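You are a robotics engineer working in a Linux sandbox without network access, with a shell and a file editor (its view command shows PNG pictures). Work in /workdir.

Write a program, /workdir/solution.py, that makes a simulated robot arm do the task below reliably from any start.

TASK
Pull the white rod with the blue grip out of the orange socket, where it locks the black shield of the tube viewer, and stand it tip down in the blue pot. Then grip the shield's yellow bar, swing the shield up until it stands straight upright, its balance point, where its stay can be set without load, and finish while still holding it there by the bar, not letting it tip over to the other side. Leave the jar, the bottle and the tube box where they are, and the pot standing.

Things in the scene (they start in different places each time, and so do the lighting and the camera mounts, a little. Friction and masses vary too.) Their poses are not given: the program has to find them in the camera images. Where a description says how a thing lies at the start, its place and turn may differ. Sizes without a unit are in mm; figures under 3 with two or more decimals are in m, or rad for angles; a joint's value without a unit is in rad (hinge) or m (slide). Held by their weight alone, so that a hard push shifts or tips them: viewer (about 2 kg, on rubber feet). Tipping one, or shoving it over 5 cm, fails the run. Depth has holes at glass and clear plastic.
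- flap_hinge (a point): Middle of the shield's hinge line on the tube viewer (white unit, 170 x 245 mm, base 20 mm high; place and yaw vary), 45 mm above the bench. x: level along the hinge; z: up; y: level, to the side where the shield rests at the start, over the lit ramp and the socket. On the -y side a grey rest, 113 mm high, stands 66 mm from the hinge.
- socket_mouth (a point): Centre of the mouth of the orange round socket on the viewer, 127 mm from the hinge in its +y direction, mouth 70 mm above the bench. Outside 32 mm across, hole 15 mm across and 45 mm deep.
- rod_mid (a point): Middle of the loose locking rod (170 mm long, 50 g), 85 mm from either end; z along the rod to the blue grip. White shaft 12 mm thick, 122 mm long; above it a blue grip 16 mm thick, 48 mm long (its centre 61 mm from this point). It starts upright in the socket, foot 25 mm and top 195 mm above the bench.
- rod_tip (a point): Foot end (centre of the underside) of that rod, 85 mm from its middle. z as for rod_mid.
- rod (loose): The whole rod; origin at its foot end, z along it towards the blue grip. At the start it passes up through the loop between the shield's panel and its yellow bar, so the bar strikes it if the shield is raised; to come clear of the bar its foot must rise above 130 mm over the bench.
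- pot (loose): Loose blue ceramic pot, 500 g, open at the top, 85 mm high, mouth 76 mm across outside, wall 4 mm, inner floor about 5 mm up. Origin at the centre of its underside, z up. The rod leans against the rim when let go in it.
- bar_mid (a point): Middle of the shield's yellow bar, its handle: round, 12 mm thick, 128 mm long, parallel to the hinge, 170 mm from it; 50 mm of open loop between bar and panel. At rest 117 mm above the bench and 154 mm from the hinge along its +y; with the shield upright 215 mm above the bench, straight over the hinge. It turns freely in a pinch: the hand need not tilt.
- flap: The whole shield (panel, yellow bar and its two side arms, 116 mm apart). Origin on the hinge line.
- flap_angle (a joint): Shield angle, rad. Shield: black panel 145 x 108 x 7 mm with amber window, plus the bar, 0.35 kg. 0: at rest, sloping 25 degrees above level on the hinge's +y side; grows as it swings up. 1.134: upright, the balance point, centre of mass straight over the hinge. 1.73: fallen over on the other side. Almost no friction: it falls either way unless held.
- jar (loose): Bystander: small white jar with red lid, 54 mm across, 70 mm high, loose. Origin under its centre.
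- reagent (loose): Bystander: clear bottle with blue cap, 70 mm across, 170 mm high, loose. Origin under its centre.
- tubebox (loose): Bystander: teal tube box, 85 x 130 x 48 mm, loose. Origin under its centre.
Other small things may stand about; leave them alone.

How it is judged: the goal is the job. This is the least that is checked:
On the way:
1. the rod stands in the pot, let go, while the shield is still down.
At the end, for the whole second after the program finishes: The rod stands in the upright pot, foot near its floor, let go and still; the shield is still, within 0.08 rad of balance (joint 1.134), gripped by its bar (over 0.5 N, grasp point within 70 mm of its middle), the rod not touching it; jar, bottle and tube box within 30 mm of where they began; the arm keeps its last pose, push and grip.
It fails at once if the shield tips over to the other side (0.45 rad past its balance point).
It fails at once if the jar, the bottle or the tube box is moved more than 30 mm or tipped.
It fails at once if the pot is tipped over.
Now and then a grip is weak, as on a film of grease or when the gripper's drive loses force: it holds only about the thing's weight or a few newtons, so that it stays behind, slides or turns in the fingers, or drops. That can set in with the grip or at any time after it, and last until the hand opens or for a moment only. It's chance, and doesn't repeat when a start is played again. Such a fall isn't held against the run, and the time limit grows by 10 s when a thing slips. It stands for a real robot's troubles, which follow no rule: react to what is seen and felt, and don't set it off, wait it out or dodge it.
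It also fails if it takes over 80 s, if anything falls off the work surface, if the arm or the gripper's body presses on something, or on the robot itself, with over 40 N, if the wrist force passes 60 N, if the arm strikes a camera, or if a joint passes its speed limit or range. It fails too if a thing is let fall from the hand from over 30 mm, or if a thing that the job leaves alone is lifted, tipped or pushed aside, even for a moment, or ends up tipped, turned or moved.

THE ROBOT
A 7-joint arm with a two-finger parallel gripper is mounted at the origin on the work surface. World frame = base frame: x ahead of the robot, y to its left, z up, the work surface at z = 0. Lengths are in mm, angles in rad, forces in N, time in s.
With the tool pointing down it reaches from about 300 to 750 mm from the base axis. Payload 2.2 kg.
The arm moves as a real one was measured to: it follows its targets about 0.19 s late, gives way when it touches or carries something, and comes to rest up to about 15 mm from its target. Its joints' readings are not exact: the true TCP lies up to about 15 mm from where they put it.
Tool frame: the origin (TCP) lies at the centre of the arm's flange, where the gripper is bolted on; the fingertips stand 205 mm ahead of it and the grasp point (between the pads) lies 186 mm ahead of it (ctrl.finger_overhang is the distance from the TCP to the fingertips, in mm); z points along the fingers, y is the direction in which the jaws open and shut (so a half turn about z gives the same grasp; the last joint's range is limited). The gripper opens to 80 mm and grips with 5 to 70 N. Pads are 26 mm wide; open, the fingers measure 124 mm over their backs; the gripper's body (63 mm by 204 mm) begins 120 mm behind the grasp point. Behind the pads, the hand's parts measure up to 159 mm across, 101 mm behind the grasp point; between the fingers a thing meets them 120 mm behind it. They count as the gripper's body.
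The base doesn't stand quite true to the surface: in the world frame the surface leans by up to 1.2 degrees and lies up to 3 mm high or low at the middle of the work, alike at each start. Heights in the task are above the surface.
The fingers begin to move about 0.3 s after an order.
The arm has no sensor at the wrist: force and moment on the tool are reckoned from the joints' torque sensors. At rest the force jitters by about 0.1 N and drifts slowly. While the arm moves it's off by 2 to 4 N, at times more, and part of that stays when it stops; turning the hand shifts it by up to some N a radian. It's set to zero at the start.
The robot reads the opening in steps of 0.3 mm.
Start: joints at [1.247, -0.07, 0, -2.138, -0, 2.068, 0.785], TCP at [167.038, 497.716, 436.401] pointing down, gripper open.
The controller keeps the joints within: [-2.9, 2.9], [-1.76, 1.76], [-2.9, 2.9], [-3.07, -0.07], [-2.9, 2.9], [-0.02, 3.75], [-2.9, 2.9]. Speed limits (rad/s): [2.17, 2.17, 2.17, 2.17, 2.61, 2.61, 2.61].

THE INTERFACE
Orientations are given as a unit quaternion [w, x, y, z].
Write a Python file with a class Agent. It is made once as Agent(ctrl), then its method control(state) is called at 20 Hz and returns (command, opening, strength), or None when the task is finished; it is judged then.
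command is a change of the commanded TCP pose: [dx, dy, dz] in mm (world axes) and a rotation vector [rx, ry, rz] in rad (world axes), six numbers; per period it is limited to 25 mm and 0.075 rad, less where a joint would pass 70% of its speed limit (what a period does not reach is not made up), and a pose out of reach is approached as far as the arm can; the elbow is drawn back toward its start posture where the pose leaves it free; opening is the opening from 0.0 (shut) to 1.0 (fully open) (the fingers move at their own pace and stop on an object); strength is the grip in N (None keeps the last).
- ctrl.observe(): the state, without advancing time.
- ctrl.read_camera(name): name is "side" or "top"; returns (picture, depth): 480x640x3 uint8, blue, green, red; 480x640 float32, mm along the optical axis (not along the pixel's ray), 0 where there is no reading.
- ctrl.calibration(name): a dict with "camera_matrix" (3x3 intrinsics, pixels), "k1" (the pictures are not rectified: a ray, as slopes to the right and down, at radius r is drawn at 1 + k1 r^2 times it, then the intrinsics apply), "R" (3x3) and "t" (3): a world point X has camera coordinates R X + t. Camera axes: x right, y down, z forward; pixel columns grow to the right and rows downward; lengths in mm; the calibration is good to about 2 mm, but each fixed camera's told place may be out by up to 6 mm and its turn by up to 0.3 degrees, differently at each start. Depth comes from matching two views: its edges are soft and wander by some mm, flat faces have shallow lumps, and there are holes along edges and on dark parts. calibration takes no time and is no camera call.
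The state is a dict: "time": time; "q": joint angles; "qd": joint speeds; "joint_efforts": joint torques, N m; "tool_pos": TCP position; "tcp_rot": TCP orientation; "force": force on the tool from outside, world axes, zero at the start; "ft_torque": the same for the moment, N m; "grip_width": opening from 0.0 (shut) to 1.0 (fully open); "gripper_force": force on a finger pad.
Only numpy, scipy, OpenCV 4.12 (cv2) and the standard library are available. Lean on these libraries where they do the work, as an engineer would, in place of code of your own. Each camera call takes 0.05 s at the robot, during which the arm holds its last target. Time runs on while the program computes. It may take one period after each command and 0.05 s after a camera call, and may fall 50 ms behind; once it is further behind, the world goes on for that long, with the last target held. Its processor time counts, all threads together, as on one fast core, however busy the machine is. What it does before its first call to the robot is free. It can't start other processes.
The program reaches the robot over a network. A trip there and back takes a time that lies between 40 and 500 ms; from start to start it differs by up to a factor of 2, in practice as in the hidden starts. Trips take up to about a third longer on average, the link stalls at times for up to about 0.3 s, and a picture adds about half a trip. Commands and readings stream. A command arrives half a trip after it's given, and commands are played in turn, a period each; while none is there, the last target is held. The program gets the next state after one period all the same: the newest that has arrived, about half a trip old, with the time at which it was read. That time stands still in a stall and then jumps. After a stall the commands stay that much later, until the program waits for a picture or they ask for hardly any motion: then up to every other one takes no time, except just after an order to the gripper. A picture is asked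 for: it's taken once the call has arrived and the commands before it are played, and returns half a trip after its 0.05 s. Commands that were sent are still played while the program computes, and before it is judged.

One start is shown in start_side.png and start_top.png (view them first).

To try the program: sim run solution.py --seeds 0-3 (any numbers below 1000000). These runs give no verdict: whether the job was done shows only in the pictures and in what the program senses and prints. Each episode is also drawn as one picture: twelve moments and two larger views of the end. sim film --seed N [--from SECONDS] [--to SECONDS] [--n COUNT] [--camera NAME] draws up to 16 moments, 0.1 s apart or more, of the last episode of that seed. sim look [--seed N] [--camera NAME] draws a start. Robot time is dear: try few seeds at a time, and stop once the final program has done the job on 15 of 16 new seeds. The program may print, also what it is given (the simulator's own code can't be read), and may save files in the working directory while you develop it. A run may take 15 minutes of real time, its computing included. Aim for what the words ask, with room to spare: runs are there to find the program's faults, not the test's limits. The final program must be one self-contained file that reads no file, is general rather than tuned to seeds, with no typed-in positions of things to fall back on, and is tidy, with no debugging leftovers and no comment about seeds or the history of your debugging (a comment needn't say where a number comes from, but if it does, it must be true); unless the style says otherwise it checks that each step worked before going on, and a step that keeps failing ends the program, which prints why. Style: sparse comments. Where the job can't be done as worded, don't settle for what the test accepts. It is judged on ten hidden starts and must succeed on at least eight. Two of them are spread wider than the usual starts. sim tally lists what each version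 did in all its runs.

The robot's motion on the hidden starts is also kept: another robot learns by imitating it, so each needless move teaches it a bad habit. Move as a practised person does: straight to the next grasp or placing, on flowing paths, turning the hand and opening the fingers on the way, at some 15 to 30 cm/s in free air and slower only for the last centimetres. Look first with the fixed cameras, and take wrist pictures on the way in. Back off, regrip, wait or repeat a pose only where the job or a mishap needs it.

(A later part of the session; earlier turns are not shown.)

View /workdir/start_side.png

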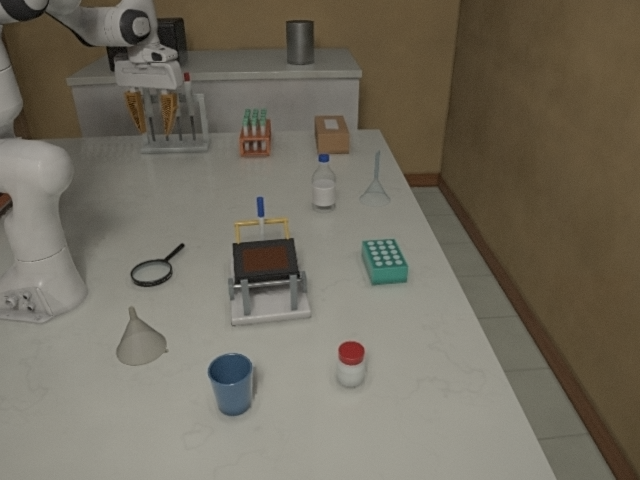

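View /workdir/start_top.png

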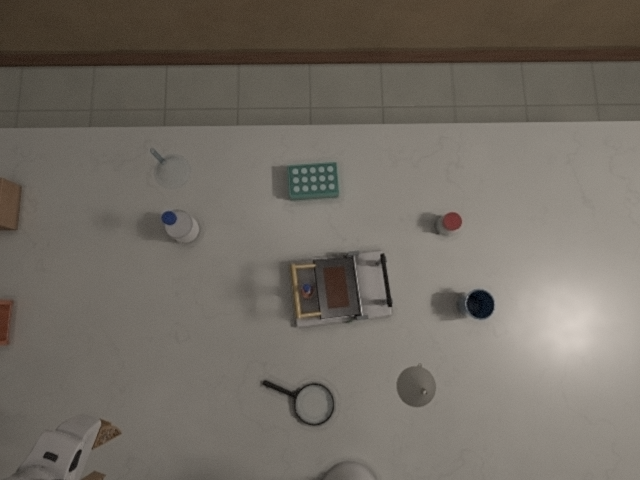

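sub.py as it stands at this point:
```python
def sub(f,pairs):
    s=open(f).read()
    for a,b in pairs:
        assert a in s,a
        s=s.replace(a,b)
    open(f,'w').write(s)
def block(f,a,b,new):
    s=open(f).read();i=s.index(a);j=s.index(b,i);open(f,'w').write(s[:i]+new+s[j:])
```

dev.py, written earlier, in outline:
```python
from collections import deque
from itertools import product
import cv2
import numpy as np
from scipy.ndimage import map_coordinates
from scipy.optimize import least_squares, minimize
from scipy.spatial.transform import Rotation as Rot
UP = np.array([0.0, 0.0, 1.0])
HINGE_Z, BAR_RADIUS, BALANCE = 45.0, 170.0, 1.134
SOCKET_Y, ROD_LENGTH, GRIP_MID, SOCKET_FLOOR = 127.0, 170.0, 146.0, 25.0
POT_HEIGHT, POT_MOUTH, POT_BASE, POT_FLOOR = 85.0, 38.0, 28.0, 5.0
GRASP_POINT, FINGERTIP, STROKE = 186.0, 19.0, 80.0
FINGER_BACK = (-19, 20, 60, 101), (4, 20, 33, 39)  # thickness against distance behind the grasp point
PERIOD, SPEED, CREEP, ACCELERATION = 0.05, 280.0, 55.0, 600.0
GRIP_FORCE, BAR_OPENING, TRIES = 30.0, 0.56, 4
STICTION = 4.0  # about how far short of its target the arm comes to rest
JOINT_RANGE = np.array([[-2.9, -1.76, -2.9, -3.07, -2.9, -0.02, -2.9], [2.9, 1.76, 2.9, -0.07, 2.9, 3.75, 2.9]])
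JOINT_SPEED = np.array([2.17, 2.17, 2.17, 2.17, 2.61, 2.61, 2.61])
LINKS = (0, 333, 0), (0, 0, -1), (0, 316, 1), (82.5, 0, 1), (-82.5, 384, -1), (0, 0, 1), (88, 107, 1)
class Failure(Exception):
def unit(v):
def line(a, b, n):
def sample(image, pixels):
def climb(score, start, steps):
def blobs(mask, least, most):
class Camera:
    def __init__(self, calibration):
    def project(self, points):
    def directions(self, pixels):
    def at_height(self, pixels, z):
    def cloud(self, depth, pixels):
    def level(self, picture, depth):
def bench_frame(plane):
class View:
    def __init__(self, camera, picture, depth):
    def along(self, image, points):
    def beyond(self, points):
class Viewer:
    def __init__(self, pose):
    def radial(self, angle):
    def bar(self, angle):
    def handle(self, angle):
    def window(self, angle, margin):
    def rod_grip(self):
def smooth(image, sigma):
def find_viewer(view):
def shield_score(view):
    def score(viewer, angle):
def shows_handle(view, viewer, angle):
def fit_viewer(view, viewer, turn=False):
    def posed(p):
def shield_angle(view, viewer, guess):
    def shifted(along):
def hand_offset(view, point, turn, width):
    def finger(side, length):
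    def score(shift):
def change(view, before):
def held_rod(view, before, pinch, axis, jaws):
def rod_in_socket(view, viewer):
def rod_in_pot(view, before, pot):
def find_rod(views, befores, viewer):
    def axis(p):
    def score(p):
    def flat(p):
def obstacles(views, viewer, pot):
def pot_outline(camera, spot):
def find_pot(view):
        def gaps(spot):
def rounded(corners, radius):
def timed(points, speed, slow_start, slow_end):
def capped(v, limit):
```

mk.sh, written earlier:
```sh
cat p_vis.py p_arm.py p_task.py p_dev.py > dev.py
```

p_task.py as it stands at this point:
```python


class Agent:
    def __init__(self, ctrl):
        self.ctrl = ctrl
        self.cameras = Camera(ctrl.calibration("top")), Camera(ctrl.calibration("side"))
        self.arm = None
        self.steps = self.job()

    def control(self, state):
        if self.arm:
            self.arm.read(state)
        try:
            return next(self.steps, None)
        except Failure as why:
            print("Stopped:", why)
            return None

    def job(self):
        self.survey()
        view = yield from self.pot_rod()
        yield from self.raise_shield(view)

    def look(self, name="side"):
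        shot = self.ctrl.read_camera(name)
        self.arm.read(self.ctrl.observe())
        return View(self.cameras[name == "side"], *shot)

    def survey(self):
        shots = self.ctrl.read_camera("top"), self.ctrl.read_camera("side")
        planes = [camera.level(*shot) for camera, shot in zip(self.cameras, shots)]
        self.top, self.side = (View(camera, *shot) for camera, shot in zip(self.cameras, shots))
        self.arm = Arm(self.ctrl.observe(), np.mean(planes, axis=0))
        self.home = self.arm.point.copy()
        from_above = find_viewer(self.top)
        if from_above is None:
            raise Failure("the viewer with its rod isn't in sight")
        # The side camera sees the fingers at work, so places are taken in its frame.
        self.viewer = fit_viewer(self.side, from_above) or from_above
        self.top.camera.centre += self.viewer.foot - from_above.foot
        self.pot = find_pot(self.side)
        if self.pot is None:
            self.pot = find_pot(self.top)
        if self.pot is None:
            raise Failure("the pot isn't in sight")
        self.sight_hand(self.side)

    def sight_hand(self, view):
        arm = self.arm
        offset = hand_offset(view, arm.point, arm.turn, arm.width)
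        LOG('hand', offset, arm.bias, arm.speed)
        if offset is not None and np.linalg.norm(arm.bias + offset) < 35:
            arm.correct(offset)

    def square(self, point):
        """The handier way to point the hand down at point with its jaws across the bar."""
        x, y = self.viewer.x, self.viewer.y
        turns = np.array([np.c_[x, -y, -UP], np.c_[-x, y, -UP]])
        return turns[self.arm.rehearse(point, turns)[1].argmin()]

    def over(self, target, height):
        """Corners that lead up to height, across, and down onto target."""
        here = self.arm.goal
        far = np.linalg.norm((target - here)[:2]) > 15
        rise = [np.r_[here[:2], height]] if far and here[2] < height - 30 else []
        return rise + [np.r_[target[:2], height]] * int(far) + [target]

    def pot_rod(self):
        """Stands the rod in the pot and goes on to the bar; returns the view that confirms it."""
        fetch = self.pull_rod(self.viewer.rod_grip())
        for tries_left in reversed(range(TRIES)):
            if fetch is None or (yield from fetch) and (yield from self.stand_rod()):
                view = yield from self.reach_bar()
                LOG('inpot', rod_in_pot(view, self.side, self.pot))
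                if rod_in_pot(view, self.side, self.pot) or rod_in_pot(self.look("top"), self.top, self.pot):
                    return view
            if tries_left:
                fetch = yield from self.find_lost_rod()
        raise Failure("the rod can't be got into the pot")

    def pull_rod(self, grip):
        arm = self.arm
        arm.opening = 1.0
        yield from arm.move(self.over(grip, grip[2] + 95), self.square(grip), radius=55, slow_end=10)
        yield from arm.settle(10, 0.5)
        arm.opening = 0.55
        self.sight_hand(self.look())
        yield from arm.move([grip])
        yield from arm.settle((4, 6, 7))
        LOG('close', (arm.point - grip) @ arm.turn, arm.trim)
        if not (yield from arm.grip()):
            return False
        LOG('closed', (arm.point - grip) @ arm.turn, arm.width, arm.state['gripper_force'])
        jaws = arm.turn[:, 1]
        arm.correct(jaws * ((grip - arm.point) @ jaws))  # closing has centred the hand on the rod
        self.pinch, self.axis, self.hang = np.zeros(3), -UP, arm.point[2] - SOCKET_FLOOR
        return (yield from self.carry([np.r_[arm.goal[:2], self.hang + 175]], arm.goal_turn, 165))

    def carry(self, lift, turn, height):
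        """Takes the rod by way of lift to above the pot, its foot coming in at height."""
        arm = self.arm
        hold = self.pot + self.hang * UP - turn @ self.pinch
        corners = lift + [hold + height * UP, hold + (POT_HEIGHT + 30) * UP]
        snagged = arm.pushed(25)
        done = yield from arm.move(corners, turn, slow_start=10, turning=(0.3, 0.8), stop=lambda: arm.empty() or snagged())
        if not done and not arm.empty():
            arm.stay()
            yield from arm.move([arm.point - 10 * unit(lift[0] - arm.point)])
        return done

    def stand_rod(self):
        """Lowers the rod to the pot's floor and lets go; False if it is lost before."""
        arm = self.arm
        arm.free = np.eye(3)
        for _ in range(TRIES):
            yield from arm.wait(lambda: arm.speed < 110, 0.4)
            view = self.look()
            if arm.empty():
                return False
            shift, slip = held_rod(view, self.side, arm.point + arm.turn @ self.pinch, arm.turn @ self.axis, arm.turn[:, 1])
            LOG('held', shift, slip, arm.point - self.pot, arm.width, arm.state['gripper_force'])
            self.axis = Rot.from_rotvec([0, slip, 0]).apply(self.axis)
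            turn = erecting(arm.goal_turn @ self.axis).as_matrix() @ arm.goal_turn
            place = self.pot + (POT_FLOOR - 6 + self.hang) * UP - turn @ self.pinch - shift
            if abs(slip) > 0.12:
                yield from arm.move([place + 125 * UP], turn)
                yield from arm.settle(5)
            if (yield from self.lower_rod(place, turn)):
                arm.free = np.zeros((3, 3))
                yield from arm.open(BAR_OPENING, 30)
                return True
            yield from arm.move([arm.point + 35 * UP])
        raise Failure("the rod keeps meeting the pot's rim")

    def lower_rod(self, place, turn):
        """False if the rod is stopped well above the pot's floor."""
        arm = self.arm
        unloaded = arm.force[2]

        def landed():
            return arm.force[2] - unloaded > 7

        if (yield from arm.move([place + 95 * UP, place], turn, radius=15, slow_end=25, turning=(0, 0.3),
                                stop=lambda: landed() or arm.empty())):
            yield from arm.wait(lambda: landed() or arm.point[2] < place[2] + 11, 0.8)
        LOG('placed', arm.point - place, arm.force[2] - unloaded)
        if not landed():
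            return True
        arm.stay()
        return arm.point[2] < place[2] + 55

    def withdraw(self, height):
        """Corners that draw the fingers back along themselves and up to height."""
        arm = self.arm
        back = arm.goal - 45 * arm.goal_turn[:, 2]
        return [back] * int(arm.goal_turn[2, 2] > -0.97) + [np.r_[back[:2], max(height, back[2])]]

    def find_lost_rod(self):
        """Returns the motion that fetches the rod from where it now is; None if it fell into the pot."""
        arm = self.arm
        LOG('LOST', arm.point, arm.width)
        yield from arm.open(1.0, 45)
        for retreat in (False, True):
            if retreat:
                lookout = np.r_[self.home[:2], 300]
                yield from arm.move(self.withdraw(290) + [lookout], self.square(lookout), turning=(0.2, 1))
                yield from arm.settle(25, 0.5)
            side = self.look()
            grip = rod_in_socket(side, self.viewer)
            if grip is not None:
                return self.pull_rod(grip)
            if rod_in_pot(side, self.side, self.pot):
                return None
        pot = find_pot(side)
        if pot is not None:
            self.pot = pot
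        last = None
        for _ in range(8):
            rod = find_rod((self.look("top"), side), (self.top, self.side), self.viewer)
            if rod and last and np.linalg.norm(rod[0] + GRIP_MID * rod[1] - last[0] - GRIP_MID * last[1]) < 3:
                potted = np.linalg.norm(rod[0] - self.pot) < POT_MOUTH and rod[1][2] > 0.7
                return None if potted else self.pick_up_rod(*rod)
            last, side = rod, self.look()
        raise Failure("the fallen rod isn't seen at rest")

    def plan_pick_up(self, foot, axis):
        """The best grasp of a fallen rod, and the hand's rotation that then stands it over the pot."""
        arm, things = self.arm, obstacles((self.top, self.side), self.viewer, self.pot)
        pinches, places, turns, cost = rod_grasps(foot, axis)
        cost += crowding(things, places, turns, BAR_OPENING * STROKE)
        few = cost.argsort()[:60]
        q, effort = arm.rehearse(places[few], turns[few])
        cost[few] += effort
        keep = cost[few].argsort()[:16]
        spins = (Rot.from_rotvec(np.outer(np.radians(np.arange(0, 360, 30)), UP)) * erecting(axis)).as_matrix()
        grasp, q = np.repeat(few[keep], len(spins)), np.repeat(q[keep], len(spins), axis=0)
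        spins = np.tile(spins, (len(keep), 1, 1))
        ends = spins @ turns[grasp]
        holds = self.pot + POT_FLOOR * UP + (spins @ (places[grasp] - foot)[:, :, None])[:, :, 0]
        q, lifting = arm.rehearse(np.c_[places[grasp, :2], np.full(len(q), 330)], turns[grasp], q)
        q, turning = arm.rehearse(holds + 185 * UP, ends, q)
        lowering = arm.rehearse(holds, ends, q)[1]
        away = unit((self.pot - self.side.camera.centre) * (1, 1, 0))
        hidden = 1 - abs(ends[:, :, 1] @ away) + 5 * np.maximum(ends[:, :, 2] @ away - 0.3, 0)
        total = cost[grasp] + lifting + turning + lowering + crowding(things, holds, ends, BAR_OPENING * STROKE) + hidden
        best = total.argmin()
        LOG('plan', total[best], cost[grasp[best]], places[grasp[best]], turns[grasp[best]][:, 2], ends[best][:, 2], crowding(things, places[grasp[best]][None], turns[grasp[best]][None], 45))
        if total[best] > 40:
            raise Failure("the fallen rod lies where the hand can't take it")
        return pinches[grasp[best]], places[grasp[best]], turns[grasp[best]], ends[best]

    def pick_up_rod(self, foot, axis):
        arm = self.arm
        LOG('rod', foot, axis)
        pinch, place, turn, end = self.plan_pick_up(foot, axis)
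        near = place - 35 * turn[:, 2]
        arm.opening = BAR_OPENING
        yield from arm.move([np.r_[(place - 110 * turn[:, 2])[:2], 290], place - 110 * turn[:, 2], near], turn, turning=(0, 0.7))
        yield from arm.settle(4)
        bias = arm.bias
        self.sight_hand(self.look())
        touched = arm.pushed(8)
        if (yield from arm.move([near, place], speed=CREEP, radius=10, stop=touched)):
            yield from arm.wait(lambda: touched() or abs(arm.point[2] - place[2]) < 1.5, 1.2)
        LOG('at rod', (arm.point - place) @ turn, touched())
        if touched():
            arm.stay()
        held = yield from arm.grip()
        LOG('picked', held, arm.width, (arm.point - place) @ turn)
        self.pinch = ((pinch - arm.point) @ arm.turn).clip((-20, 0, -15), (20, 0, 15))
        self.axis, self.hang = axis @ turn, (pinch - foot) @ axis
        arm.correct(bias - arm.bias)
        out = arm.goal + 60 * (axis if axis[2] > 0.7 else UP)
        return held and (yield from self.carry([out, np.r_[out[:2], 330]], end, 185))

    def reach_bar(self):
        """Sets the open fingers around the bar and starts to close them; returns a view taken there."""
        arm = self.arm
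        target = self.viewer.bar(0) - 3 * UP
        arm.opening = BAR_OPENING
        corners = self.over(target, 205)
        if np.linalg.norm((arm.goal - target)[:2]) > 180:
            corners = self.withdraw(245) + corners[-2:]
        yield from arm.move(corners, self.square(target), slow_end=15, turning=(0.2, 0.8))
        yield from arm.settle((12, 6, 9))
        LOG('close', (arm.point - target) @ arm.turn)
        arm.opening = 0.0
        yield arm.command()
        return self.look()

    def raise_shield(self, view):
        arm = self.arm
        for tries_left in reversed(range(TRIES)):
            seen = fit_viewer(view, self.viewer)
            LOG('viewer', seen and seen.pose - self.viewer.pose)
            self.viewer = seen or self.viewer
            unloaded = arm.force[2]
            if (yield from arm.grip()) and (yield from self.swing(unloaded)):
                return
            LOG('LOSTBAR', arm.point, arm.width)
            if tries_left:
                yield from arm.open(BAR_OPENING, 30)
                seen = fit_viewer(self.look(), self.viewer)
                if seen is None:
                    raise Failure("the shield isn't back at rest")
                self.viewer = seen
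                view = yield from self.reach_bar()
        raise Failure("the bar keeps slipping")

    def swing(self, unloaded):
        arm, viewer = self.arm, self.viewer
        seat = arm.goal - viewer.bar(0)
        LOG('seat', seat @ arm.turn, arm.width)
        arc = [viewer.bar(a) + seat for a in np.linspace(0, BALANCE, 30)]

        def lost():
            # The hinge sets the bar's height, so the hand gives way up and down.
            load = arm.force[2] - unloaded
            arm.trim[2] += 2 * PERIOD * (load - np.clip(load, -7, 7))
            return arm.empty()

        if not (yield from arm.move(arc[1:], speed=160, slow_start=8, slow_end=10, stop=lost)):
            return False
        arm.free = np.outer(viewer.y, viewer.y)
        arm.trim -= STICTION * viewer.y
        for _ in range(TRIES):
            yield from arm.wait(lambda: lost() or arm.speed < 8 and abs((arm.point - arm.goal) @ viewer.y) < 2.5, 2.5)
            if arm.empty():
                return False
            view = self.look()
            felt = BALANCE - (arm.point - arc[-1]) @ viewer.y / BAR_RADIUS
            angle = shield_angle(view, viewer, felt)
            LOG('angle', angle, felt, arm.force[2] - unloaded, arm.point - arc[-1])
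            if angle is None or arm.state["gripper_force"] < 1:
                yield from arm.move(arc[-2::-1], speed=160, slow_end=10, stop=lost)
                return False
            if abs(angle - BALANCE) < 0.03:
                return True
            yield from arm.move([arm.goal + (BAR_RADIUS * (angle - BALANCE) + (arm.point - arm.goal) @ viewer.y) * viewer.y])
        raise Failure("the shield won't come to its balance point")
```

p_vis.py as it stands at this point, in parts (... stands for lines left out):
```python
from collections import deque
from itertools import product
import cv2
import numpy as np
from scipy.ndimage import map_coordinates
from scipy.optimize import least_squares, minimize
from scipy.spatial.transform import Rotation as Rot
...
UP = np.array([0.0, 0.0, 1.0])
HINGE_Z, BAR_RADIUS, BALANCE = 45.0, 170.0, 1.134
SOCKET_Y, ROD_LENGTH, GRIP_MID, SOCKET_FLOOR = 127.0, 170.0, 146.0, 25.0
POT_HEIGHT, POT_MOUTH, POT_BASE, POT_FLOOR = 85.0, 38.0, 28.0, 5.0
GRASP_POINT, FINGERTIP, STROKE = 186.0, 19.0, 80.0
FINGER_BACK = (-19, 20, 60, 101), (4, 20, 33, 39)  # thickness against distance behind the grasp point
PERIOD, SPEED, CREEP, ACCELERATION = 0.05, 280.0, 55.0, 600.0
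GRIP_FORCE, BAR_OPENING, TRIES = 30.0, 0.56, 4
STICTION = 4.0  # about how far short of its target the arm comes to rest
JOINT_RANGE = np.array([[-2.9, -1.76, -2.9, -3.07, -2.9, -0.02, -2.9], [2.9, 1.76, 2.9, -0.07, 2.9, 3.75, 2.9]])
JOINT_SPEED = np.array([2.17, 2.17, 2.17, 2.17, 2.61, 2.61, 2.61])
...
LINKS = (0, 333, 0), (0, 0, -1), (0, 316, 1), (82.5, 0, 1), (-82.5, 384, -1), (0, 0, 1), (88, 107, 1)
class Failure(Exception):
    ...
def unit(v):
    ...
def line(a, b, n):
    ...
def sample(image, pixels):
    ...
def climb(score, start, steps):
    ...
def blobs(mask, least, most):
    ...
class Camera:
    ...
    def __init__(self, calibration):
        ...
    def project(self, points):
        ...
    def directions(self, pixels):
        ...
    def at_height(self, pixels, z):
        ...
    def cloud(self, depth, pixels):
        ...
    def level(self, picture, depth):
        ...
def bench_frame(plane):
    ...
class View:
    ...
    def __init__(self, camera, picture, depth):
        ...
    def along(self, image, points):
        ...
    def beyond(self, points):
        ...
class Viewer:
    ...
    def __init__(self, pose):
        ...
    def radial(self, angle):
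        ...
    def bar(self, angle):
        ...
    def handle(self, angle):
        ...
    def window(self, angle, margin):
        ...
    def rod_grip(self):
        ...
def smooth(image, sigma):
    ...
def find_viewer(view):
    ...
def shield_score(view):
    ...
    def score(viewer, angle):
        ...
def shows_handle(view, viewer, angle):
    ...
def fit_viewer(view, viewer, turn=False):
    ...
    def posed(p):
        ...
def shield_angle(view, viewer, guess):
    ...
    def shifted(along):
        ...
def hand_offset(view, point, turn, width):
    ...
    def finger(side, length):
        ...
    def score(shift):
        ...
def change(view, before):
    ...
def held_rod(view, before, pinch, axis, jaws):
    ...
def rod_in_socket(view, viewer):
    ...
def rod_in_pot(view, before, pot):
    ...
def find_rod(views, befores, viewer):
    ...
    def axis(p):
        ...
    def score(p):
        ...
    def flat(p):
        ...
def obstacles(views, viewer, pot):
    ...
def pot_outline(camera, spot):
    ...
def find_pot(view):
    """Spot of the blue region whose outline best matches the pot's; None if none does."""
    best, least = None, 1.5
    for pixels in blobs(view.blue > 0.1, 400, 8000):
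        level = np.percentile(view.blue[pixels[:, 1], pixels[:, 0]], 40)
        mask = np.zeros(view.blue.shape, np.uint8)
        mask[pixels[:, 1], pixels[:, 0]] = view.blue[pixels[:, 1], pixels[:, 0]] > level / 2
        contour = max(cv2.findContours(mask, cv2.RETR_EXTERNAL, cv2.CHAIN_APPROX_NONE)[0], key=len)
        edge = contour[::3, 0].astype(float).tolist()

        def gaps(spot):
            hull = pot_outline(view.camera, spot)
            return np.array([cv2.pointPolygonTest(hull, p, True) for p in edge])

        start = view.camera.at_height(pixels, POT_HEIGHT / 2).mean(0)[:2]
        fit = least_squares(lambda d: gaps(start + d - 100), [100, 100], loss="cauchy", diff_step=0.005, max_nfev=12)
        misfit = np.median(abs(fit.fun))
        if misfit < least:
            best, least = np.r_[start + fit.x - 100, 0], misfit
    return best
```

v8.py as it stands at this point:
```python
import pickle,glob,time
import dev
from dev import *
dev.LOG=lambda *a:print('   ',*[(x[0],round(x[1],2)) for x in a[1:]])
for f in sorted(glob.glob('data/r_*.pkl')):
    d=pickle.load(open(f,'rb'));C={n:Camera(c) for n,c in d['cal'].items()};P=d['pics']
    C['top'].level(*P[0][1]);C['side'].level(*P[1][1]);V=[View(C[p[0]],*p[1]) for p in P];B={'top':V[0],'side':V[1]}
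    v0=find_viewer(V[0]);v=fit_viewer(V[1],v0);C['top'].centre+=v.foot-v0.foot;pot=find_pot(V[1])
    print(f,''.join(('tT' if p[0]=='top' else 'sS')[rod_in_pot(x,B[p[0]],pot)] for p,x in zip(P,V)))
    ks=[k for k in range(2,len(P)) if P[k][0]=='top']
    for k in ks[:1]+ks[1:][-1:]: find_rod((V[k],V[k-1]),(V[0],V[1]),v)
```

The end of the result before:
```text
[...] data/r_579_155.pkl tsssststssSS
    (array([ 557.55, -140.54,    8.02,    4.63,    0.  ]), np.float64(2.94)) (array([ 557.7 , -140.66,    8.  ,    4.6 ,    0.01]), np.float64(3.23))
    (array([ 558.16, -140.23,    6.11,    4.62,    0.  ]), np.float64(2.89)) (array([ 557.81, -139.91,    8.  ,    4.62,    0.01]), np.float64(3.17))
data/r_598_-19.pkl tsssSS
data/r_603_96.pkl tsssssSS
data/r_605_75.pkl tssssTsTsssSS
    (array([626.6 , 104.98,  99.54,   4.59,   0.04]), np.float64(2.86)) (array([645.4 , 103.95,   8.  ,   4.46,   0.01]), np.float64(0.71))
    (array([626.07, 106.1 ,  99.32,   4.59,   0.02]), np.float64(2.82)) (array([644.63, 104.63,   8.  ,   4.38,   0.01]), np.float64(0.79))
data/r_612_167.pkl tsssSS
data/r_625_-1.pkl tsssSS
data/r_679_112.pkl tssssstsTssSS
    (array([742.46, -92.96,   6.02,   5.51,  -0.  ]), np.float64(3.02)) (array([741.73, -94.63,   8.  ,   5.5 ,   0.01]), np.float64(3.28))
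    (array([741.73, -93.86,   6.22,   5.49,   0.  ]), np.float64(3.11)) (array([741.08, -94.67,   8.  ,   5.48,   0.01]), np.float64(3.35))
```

```bash
cd /workdir; python3 - <<'E'
from sub import *
sub('p_task.py',[(' or rod_in_pot(self.look("top"), self.top, self.pot)','')])
block('p_task.py',"        self.pot = find_pot(self.side)","        self.sight_hand(self.side)",'''        spots = [spot for spot in (find_pot(self.side), find_pot(self.top)) if spot is not None]
        if not spots:
            raise Failure("the pot isn't in sight")
        self.pot = spots[0] if np.linalg.norm(spots[0] - spots[-1]) < 25 else spots[-1]
''')
sub('p_vis.py',[("best, least = None, 1.5","best, least = None, 3.0")])
E
sh mk.sh; cat > v9.py <<'E'
import pickle,glob
from dev import *
for f in sorted(glob.glob('data/r_*.pkl')):
    d=pickle.load(open(f,'rb'));C={n:Camera(c) for n,c in d['cal'].items()};P=d['pics'][:2]
    C['top'].level(*P[0][1]);C['side'].level(*P[1][1]);V=[View(C[p[0]],*p[1]) for p in P]
    v0=find_viewer(V[0]);v=fit_viewer(V[1],v0);C['top'].centre+=v.foot-v0.foot;pot=find_pot(V[1]);p2=find_pot(V[0])
    caps=[C['top'].at_height(b,165).mean(0) for b in blobs(V[0].blue>.15,70,350)]
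    print(f,round(np.degrees(v.pose[2])),v.bar(0)[:2].round(),pot[:2].round(),None if p2 is None else (p2-pot)[:2].round(),[np.round([(c-v.bar(0))@v.x,(c-v.bar(0))@v.y]) for c in caps])
E
python3 v9.py
```

```text
data/r_433_29.pkl -6 [450. 183.] [ 508. -316.] [  5. -14.] [array([145., 265.])]
data/r_453_125.pkl 6 [437. 279.] [ 624. -228.] [  9. -11.] [array([183., 142.])]
data/r_469_17.pkl -41 [570. 134.] [ 595. -271.] [ 4. -9.] [array([-187.,  246.])]
data/r_469_70.pkl 0 [470. 225.] [ 465. -226.] [  2. -10.] [array([104., 214.])]
data/r_480_152.pkl -29 [556. 287.] [ 410. -261.] [ 2. -7.] [array([-27., 140.]), array([ 131., -530.])]
data/r_491_-75.pkl 4 [482.  79.] [ 352. -338.] [ -4. -10.] [array([108., 311.])]
data/r_495_184.pkl -9 [520. 336.] [ 565. -320.] [ 3. -9.] [array([101., 105.])]
data/r_497_-71.pkl 2 [494.  82.] [ 404. -250.] [-4. -6.] [array([124., 328.]), array([-102., -311.])]
data/r_499_-31.pkl -1 [501. 123.] [ 493. -286.] [ 1. -7.] [array([123., 343.])]
data/r_517_24.pkl -40 [616. 144.] [ 541. -232.] [ 5. -8.] [array([-186.,  199.])]
data/r_517_53.pkl -38 [612. 175.] [ 411. -220.] [ 1. -6.] [array([-149.,  177.])]
data/r_530_63.pkl 11 [502. 215.] [ 507. -127.] [ 0. -1.] [array([165., 184.])]
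data/r_534_23.pkl 11 [504. 175.] [ 545. -264.] [ 5. -8.] [array([ 99., 250.])]
data/r_536_137.pkl 11 [507. 289.] [ 420. -255.] [ 0. -5.] [array([120., 131.])]
data/r_543_94.pkl -5 [558. 248.] [ 593. -255.] [ 9. -7.] [array([ 50., 202.])]
data/r_546_112.pkl 14 [508. 261.] [ 551. -276.] None [array([101., 183.])]
data/r_551_-3.pkl -13 [585. 147.] [ 567. -281.] [ 6. -9.] [array([-43., 268.])]
data/r_563_48.pkl 12 [532. 199.] [ 499. -336.] [  7. -11.] [array([144., 211.]), array([-138., -497.])]
data/r_574_15.pkl -37 [666. 140.] [ 628. -194.] [ 6. -5.] [array([-247.,  199.])]
data/r_576_165.pkl 3 [570. 320.] [ 417. -320.] [-3. -8.] [array([ 25., 166.])]
data/r_579_155.pkl -2 [583. 309.] [ 506. -341.] [-4.  1.] [array([-32., 114.])]
data/r_598_-19.pkl -20 [651. 126.] [ 602. -305.] [ 5. -8.] [array([-135.,  279.])]
data/r_603_96.pkl 12 [572. 247.] [ 547. -132.] [ 3. -1.] [array([ 45., 204.])]
data/r_605_75.pkl -8 [626. 228.] [ 560. -360.] [  8. -12.] [array([-105.,  236.])]
data/r_612_167.pkl -2 [619. 321.] [ 432. -157.] [-1.  1.] [array([ 19., 111.])]
data/r_625_-1.pkl -12 [658. 149.] [ 638. -266.] [ 4. -9.] [array([-170.,  307.])]
data/r_679_112.pkl 39 [584. 233.] [ 536. -157.] [ 1. -2.] [array([  5., -29.]), array([115., 153.])]
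```

```bash
cd /workdir; python3 - <<'E'
from sub import *
sub('p_task.py',[('''            if abs(angle - BALANCE) < 0.03:
''','''            if abs(angle - BALANCE) < 0.03:
                print(f"Done: rod in the pot, shield held at {angle:.3f} rad with {arm.state['gripper_force']:.0f} N")
'''),
('''                seen = fit_viewer(self.look(), self.viewer)
                if seen is None:
                    raise Failure("the shield isn't back at rest")
                self.viewer = seen
''','''                self.await_shield()
'''),
('''    def swing(''','''    def await_shield(self):
        for _ in range(8):
            seen = fit_viewer(self.look(), self.viewer)
            if seen and np.linalg.norm(seen.foot - self.viewer.foot) < 8:
                return
            self.viewer = seen or self.viewer
        raise Failure("the shield isn't back at rest")

    def swing('''),
("            yield from arm.move([arm.goal + (BAR_RADIUS * (angle - BALANCE) + (arm.point - arm.goal) @ viewer.y) * viewer.y])",
"            shift = BAR_RADIUS * (angle - BALANCE) + (arm.point - arm.goal) @ viewer.y\n            yield from arm.move([arm.goal + shift * viewer.y])"),
])
E
cat >> mk.sh <<'E'
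(echo '"""Stands the locking rod in the pot, then swings the shield upright and holds it there.

Lengths are in mm, in a frame levelled to the bench.
"""'; cat p_vis.py p_arm.py p_task.py | grep -v '^ *LOG(') > solution.py
(cat dev.py; cat <<'X'
_swing = Base.swing
def swing(s, u):
    if hasattr(s, 'did'): return (yield from _swing(s, u))
    s.did = True; a = s.arm; seat = a.goal - s.viewer.bar(0)
    yield from a.move([s.viewer.bar(x) + seat for x in np.linspace(0.05, 0.45, 8)], speed=160)
    yield from a.settle(15, .5)
    a.opening = 0.2
    yield from a.move([a.goal + 50 * UP]); yield from a.settle(15, .5)
    a.opening = 0
    yield from a.wait(a.empty, 2)
    return False
Base.swing = swing
X
) > drop_bar.py
E
sh mk.sh; F='hand|close|placed|released|drawn'; sim run drop_bar.py --seeds 21-22 | grep -Ev "$F"; sim run drop_mid.py --seeds 23-24 | grep -Ev "$F|rodfit"; awk 'length>120{print FILENAME": "FNR}' solution.py; sed -n '/^class Agent/,$p' solution.py
```

```text
seed 21: ran (24.57 s, 0.22 s of it while the program computed)
  peaks (forces smoothed over 0.04 s; joint_speed as a share of its limit): {'wrist_N': 7.23, 'joint_speed': 0.31}
  printed:
    8.77 held [ 1.48 -0.22  0.  ] 0.0 [ -2.7   -0.64 264.5 ] 13.217 29.903
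    14.19 inpot True
    14.19 viewer [0.01 0.2  0.  ]
    17.59 LOSTBAR [649.58 101.09 224.91] 1.043
    20.24 viewer [ 0.67 -0.46  0.  ]
    20.94 seat [-1.29  0.47 -0.34] 8.696
    23.22 angle 1.124 1.131 2.291 [ 0.29  0.43 -0.28]
    Done: rod in the pot, shield held at 1.124 rad with 30 N
    END 22.99 r_625_-1.pkl grip 8.7 30.0
seed 22: ran (24.31 s, 0.2 s of it while the program computed)
  peaks (forces smoothed over 0.04 s; joint_speed as a share of its limit): {'wrist_N': 6.7, 'joint_speed': 0.25}
  printed:
    8.68 held [ 9.95  3.34 -0.  ] 0.03 [ -3.1   -1.28 260.08] 13.217 29.911
    13.92 inpot True
    13.92 viewer [-0.02  0.26  0.  ]
    17.12 LOSTBAR [487.5   32.47 217.6 ] 2.087
    19.50 viewer [-0.17 -0.21  0.  ]
    20.20 seat [-0.91 -0.39  0.34] 8.696
    22.98 angle 1.134 1.141 3.177 [-0.94 -1.24  0.74]
    Done: rod in the pot, shield held at 1.134 rad with 30 N
    END 22.85 r_491_-74.pkl grip 8.7 30.0
2 run
seed 23: ran (38.09 s, 0.86 s of it while the program computed)
  peaks (forces smoothed over 0.04 s; joint_speed as a share of its limit): {'wrist_N': 7.93, 'joint_speed': 0.43}
  printed:
    5.58 INJECT 152.881
    6.67 LOST [473.48 -56.59 314.91] 2.087
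    12.27 rod [ 482.3  -199.42    5.81] [0.09 1.   0.01]
    12.27 plan 3.806 2.524 [495.27 -54.19  20.06] [-0.01 -0.07 -1.  ] [ 0.9   0.42 -0.09] [0.]
    18.79 at rod [-0.26  0.1  -1.17] False
    19.64 picked True 12.87 [-0.96 -0.84  0.47]
    24.76 held [14.93  1.49 -0.  ] -0.06 [-15.28   3.65 256.45] 10.783 30.002
    33.38 inpot True
    33.38 viewer [0.03 0.07 0.  ]
    34.08 seat [2.09 1.55 1.91] 6.957
    36.76 angle 1.123 1.128 0.238 [0.88 1.05 0.9 ]
    Done: rod in the pot, shield held at 1.123 rad with 30 N
    END 36.58 r_469_71.pkl grip 7.0 30.0
seed 24: ran (24.81 s, 0.22 s of it while the program computed)
  peaks (forces smoothed over 0.04 s; joint_speed as a share of its limit): {'wrist_N': 6.93, 'joint_speed': 0.29}
  printed:
    6.09 INJECT 123.268
    6.19 LOST [627.39 203.3  233.06] 2.087
    14.13 held [ 7.5   0.06 -0.  ] 0.0 [ -4.03   0.99 254.75] 12.174 29.89
    20.06 inpot True
    20.06 viewer [0.04 0.41 0.  ]
    20.76 seat [-1.9   3.38  3.33] 6.957
    23.45 angle 1.128 1.139 1.277 [ 1.5  -1.12  0.78]
    Done: rod in the pot, shield held at 1.128 rad with 30 N
    END 23.06 r_605_75.pkl grip 7.0 30.0
2 run
solution.py: 367
solution.py: 474
solution.py: 495
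solution.py: 770
solution.py: 785
solution.py: 867
solution.py: 878
class Agent:
    def __init__(self, ctrl):
        self.ctrl = ctrl
        self.cameras = Camera(ctrl.calibration("top")), Camera(ctrl.calibration("side"))
        self.arm = None
        self.steps = self.job()

    def control(self, state):
        if self.arm:
            self.arm.read(state)
        try:
            return next(self.steps, None)
        except Failure as why:
            print("Stopped:", why)
            return None

    def job(self):
        self.survey()
        view = yield from self.pot_rod()
        yield from self.raise_shield(view)

    def look(self, name="side"):
        shot = self.ctrl.read_camera(name)
        self.arm.read(self.ctrl.observe())
        return View(self.cameras[name == "side"], *shot)

    def survey(self):
        shots = self.ctrl.read_camera("top"), self.ctrl.read_camera("side")
        planes = [camera.level(*shot) for camera, shot in zip(self.cameras, shots)]
        self.top, self.side = (View(camera, *shot) for camera, shot in zip(self.cameras, shots))
        self.arm = Arm(self.ctrl.observe(), np.mean(planes, axis=0))
        self.home = self.arm.point.copy()
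        from_above = find_viewer(self.top)
        if from_above is None:
            raise Failure("the viewer with its rod isn't in sight")
        # The side camera sees the fingers at work, so places are taken in its frame.
        self.viewer = fit_viewer(self.side, from_above) or from_above
        self.top.camera.centre += self.viewer.foot - from_above.foot
        spots = [spot for spot in (find_pot(self.side), find_pot(self.top)) if spot is not None]
        if not spots:
            raise Failure("the pot isn't in sight")
        self.pot = spots[0] if np.linalg.norm(spots[0] - spots[-1]) < 25 else spots[-1]
        self.sight_hand(self.side)

    def sight_hand(self, view):
        arm = self.arm
        offset = hand_offset(view, arm.point, arm.turn, arm.width)
        if offset is not None and np.linalg.norm(arm.bias + offset) < 35:
            arm.correct(offset)

    def square(self, point):
        """The handier way to point the hand down at point with its jaws across the bar."""
        x, y = self.viewer.x, self.viewer.y
        turns = np.array([np.c_[x, -y, -UP], np.c_[-x, y, -UP]])
        return turns[self.arm.rehearse(point, turns)[1].argmin()]

    def over(self, target, height):
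        """Corners that lead up to height, across, and down onto target."""
        here = self.arm.goal
        far = np.linalg.norm((target - here)[:2]) > 15
        rise = [np.r_[here[:2], height]] if far and here[2] < height - 30 else []
        return rise + [np.r_[target[:2], height]] * int(far) + [target]

    def pot_rod(self):
        """Stands the rod in the pot and goes on to the bar; returns the view that confirms it."""
        fetch = self.pull_rod(self.viewer.rod_grip())
        for tries_left in reversed(range(TRIES)):
            if fetch is None or (yield from fetch) and (yield from self.stand_rod()):
                view = yield from self.reach_bar()
                if rod_in_pot(view, self.side, self.pot):
                    return view
            if tries_left:
                fetch = yield from self.find_lost_rod()
        raise Failure("the rod can't be got into the pot")

    def pull_rod(self, grip):
        arm = self.arm
        arm.opening = 1.0
        yield from arm.move(self.over(grip, grip[2] + 95), self.square(grip), radius=55, slow_end=10)
        yield from arm.settle(10, 0.5)
        arm.opening = 0.55
        self.sight_hand(self.look())
        yield from arm.move([grip])
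        yield from arm.settle((4, 6, 7))
        if not (yield from arm.grip()):
            return False
        jaws = arm.turn[:, 1]
        arm.correct(jaws * ((grip - arm.point) @ jaws))  # closing has centred the hand on the rod
        self.pinch, self.axis, self.hang = np.zeros(3), -UP, arm.point[2] - SOCKET_FLOOR
        return (yield from self.carry([np.r_[arm.goal[:2], self.hang + 175]], arm.goal_turn, 165))

    def carry(self, lift, turn, height):
        """Takes the rod by way of lift to above the pot, its foot coming in at height."""
        arm = self.arm
        hold = self.pot + self.hang * UP - turn @ self.pinch
        corners = lift + [hold + height * UP, hold + (POT_HEIGHT + 30) * UP]
        snagged = arm.pushed(25)
        done = yield from arm.move(corners, turn, slow_start=10, turning=(0.3, 0.8), stop=lambda: arm.empty() or snagged())
        if not done and not arm.empty():
            arm.stay()
            yield from arm.move([arm.point - 10 * unit(lift[0] - arm.point)])
        return done

    def stand_rod(self):
        """Lowers the rod to the pot's floor and lets go; False if it is lost before."""
        arm = self.arm
        arm.free = np.eye(3)
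        for _ in range(TRIES):
            yield from arm.wait(lambda: arm.speed < 110, 0.4)
            view = self.look()
            if arm.empty():
                return False
            shift, slip = held_rod(view, self.side, arm.point + arm.turn @ self.pinch, arm.turn @ self.axis, arm.turn[:, 1])
            self.axis = Rot.from_rotvec([0, slip, 0]).apply(self.axis)
            turn = erecting(arm.goal_turn @ self.axis).as_matrix() @ arm.goal_turn
            place = self.pot + (POT_FLOOR - 6 + self.hang) * UP - turn @ self.pinch - shift
            if abs(slip) > 0.12:
                yield from arm.move([place + 125 * UP], turn)
                yield from arm.settle(5)
            if (yield from self.lower_rod(place, turn)):
                arm.free = np.zeros((3, 3))
                yield from arm.open(BAR_OPENING, 30)
                return True
            yield from arm.move([arm.point + 35 * UP])
        raise Failure("the rod keeps meeting the pot's rim")

    def lower_rod(self, place, turn):
        """False if the rod is stopped well above the pot's floor."""
        arm = self.arm
        unloaded = arm.force[2]

        def landed():
            return arm.force[2] - unloaded > 7

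        if (yield from arm.move([place + 95 * UP, place], turn, radius=15, slow_end=25, turning=(0, 0.3),
                                stop=lambda: landed() or arm.empty())):
            yield from arm.wait(lambda: landed() or arm.point[2] < place[2] + 11, 0.8)
        if not landed():
            return True
        arm.stay()
        return arm.point[2] < place[2] + 55

    def withdraw(self, height):
        """Corners that draw the fingers back along themselves and up to height."""
        arm = self.arm
        back = arm.goal - 45 * arm.goal_turn[:, 2]
        return [back] * int(arm.goal_turn[2, 2] > -0.97) + [np.r_[back[:2], max(height, back[2])]]

    def find_lost_rod(self):
        """Returns the motion that fetches the rod from where it now is; None if it fell into the pot."""
        arm = self.arm
        yield from arm.open(1.0, 45)
        for retreat in (False, True):
            if retreat:
                lookout = np.r_[self.home[:2], 300]
                yield from arm.move(self.withdraw(290) + [lookout], self.square(lookout), turning=(0.2, 1))
                yield from arm.settle(25, 0.5)
            side = self.look()
            grip = rod_in_socket(side, self.viewer)
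            if grip is not None:
                return self.pull_rod(grip)
            if rod_in_pot(side, self.side, self.pot):
                return None
        pot = find_pot(side)
        if pot is not None:
            self.pot = pot
        last = None
        for _ in range(8):
            rod = find_rod((self.look("top"), side), (self.top, self.side), self.viewer)
            if rod and last and np.linalg.norm(rod[0] + GRIP_MID * rod[1] - last[0] - GRIP_MID * last[1]) < 3:
                potted = np.linalg.norm(rod[0] - self.pot) < POT_MOUTH and rod[1][2] > 0.7
                return None if potted else self.pick_up_rod(*rod)
            last, side = rod, self.look()
        raise Failure("the fallen rod isn't seen at rest")

    def plan_pick_up(self, foot, axis):
        """The best grasp of a fallen rod, and the hand's rotation that then stands it over the pot."""
        arm, things = self.arm, obstacles((self.top, self.side), self.viewer, self.pot)
        pinches, places, turns, cost = rod_grasps(foot, axis)
        cost += crowding(things, places, turns, BAR_OPENING * STROKE)
        few = cost.argsort()[:60]
        q, effort = arm.rehearse(places[few], turns[few])
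        cost[few] += effort
        keep = cost[few].argsort()[:16]
        spins = (Rot.from_rotvec(np.outer(np.radians(np.arange(0, 360, 30)), UP)) * erecting(axis)).as_matrix()
        grasp, q = np.repeat(few[keep], len(spins)), np.repeat(q[keep], len(spins), axis=0)
        spins = np.tile(spins, (len(keep), 1, 1))
        ends = spins @ turns[grasp]
        holds = self.pot + POT_FLOOR * UP + (spins @ (places[grasp] - foot)[:, :, None])[:, :, 0]
        q, lifting = arm.rehearse(np.c_[places[grasp, :2], np.full(len(q), 330)], turns[grasp], q)
        q, turning = arm.rehearse(holds + 185 * UP, ends, q)
        lowering = arm.rehearse(holds, ends, q)[1]
        away = unit((self.pot - self.side.camera.centre) * (1, 1, 0))
        hidden = 1 - abs(ends[:, :, 1] @ away) + 5 * np.maximum(ends[:, :, 2] @ away - 0.3, 0)
        total = cost[grasp] + lifting + turning + lowering + crowding(things, holds, ends, BAR_OPENING * STROKE) + hidden
        best = total.argmin()
        if total[best] > 40:
            raise Failure("the fallen rod lies where the hand can't take it")
        return pinches[grasp[best]], places[grasp[best]], turns[grasp[best]], ends[best]

    def pick_up_rod(self, foot, axis):
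        arm = self.arm
        pinch, place, turn, end = self.plan_pick_up(foot, axis)
        near = place - 35 * turn[:, 2]
        arm.opening = BAR_OPENING
        yield from arm.move([np.r_[(place - 110 * turn[:, 2])[:2], 290], place - 110 * turn[:, 2], near], turn, turning=(0, 0.7))
        yield from arm.settle(4)
        bias = arm.bias
        self.sight_hand(self.look())
        touched = arm.pushed(8)
        if (yield from arm.move([near, place], speed=CREEP, radius=10, stop=touched)):
            yield from arm.wait(lambda: touched() or abs(arm.point[2] - place[2]) < 1.5, 1.2)
        if touched():
            arm.stay()
        held = yield from arm.grip()
        self.pinch = ((pinch - arm.point) @ arm.turn).clip((-20, 0, -15), (20, 0, 15))
        self.axis, self.hang = axis @ turn, (pinch - foot) @ axis
        arm.correct(bias - arm.bias)
        out = arm.goal + 60 * (axis if axis[2] > 0.7 else UP)
        return held and (yield from self.carry([out, np.r_[out[:2], 330]], end, 185))

    def reach_bar(self):
        """Sets the open fingers around the bar and starts to close them; returns a view taken there."""
        arm = self.arm
        target = self.viewer.bar(0) - 3 * UP
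        arm.opening = BAR_OPENING
        corners = self.over(target, 205)
        if np.linalg.norm((arm.goal - target)[:2]) > 180:
            corners = self.withdraw(245) + corners[-2:]
        yield from arm.move(corners, self.square(target), slow_end=15, turning=(0.2, 0.8))
        yield from arm.settle((12, 6, 9))
        arm.opening = 0.0
        yield arm.command()
        return self.look()

    def raise_shield(self, view):
        arm = self.arm
        for tries_left in reversed(range(TRIES)):
            seen = fit_viewer(view, self.viewer)
            self.viewer = seen or self.viewer
            unloaded = arm.force[2]
            if (yield from arm.grip()) and (yield from self.swing(unloaded)):
                return
            if tries_left:
                yield from arm.open(BAR_OPENING, 30)
                self.await_shield()
                view = yield from self.reach_bar()
        raise Failure("the bar keeps slipping")

    def await_shield(self):
        for _ in range(8):
            seen = fit_viewer(self.look(), self.viewer)
            if seen and np.linalg.norm(seen.foot - self.viewer.foot) < 8:
                return
            self.viewer = seen or self.viewer
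        raise Failure("the shield isn't back at rest")

    def swing(self, unloaded):
        arm, viewer = self.arm, self.viewer
        seat = arm.goal - viewer.bar(0)
        arc = [viewer.bar(a) + seat for a in np.linspace(0, BALANCE, 30)]

        def lost():
            # The hinge sets the bar's height, so the hand gives way up and down.
            load = arm.force[2] - unloaded
            arm.trim[2] += 2 * PERIOD * (load - np.clip(load, -7, 7))
            return arm.empty()

        if not (yield from arm.move(arc[1:], speed=160, slow_start=8, slow_end=10, stop=lost)):
            return False
        arm.free = np.outer(viewer.y, viewer.y)
        arm.trim -= STICTION * viewer.y
        for _ in range(TRIES):
            yield from arm.wait(lambda: lost() or arm.speed < 8 and abs((arm.point - arm.goal) @ viewer.y) < 2.5, 2.5)
            if arm.empty():
                return False
            view = self.look()
            felt = BALANCE - (arm.point - arc[-1]) @ viewer.y / BAR_RADIUS
            angle = shield_angle(view, viewer, felt)
            if angle is None or arm.state["gripper_force"] < 1:
                yield from arm.move(arc[-2::-1], speed=160, slow_end=10, stop=lost)
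                return False
            if abs(angle - BALANCE) < 0.03:
                print(f"Done: rod in the pot, shield held at {angle:.3f} rad with {arm.state['gripper_force']:.0f} N")
                return True
            shift = BAR_RADIUS * (angle - BALANCE) + (arm.point - arm.goal) @ viewer.y
            yield from arm.move([arm.goal + shift * viewer.y])
        raise Failure("the shield won't come to its balance point")
```

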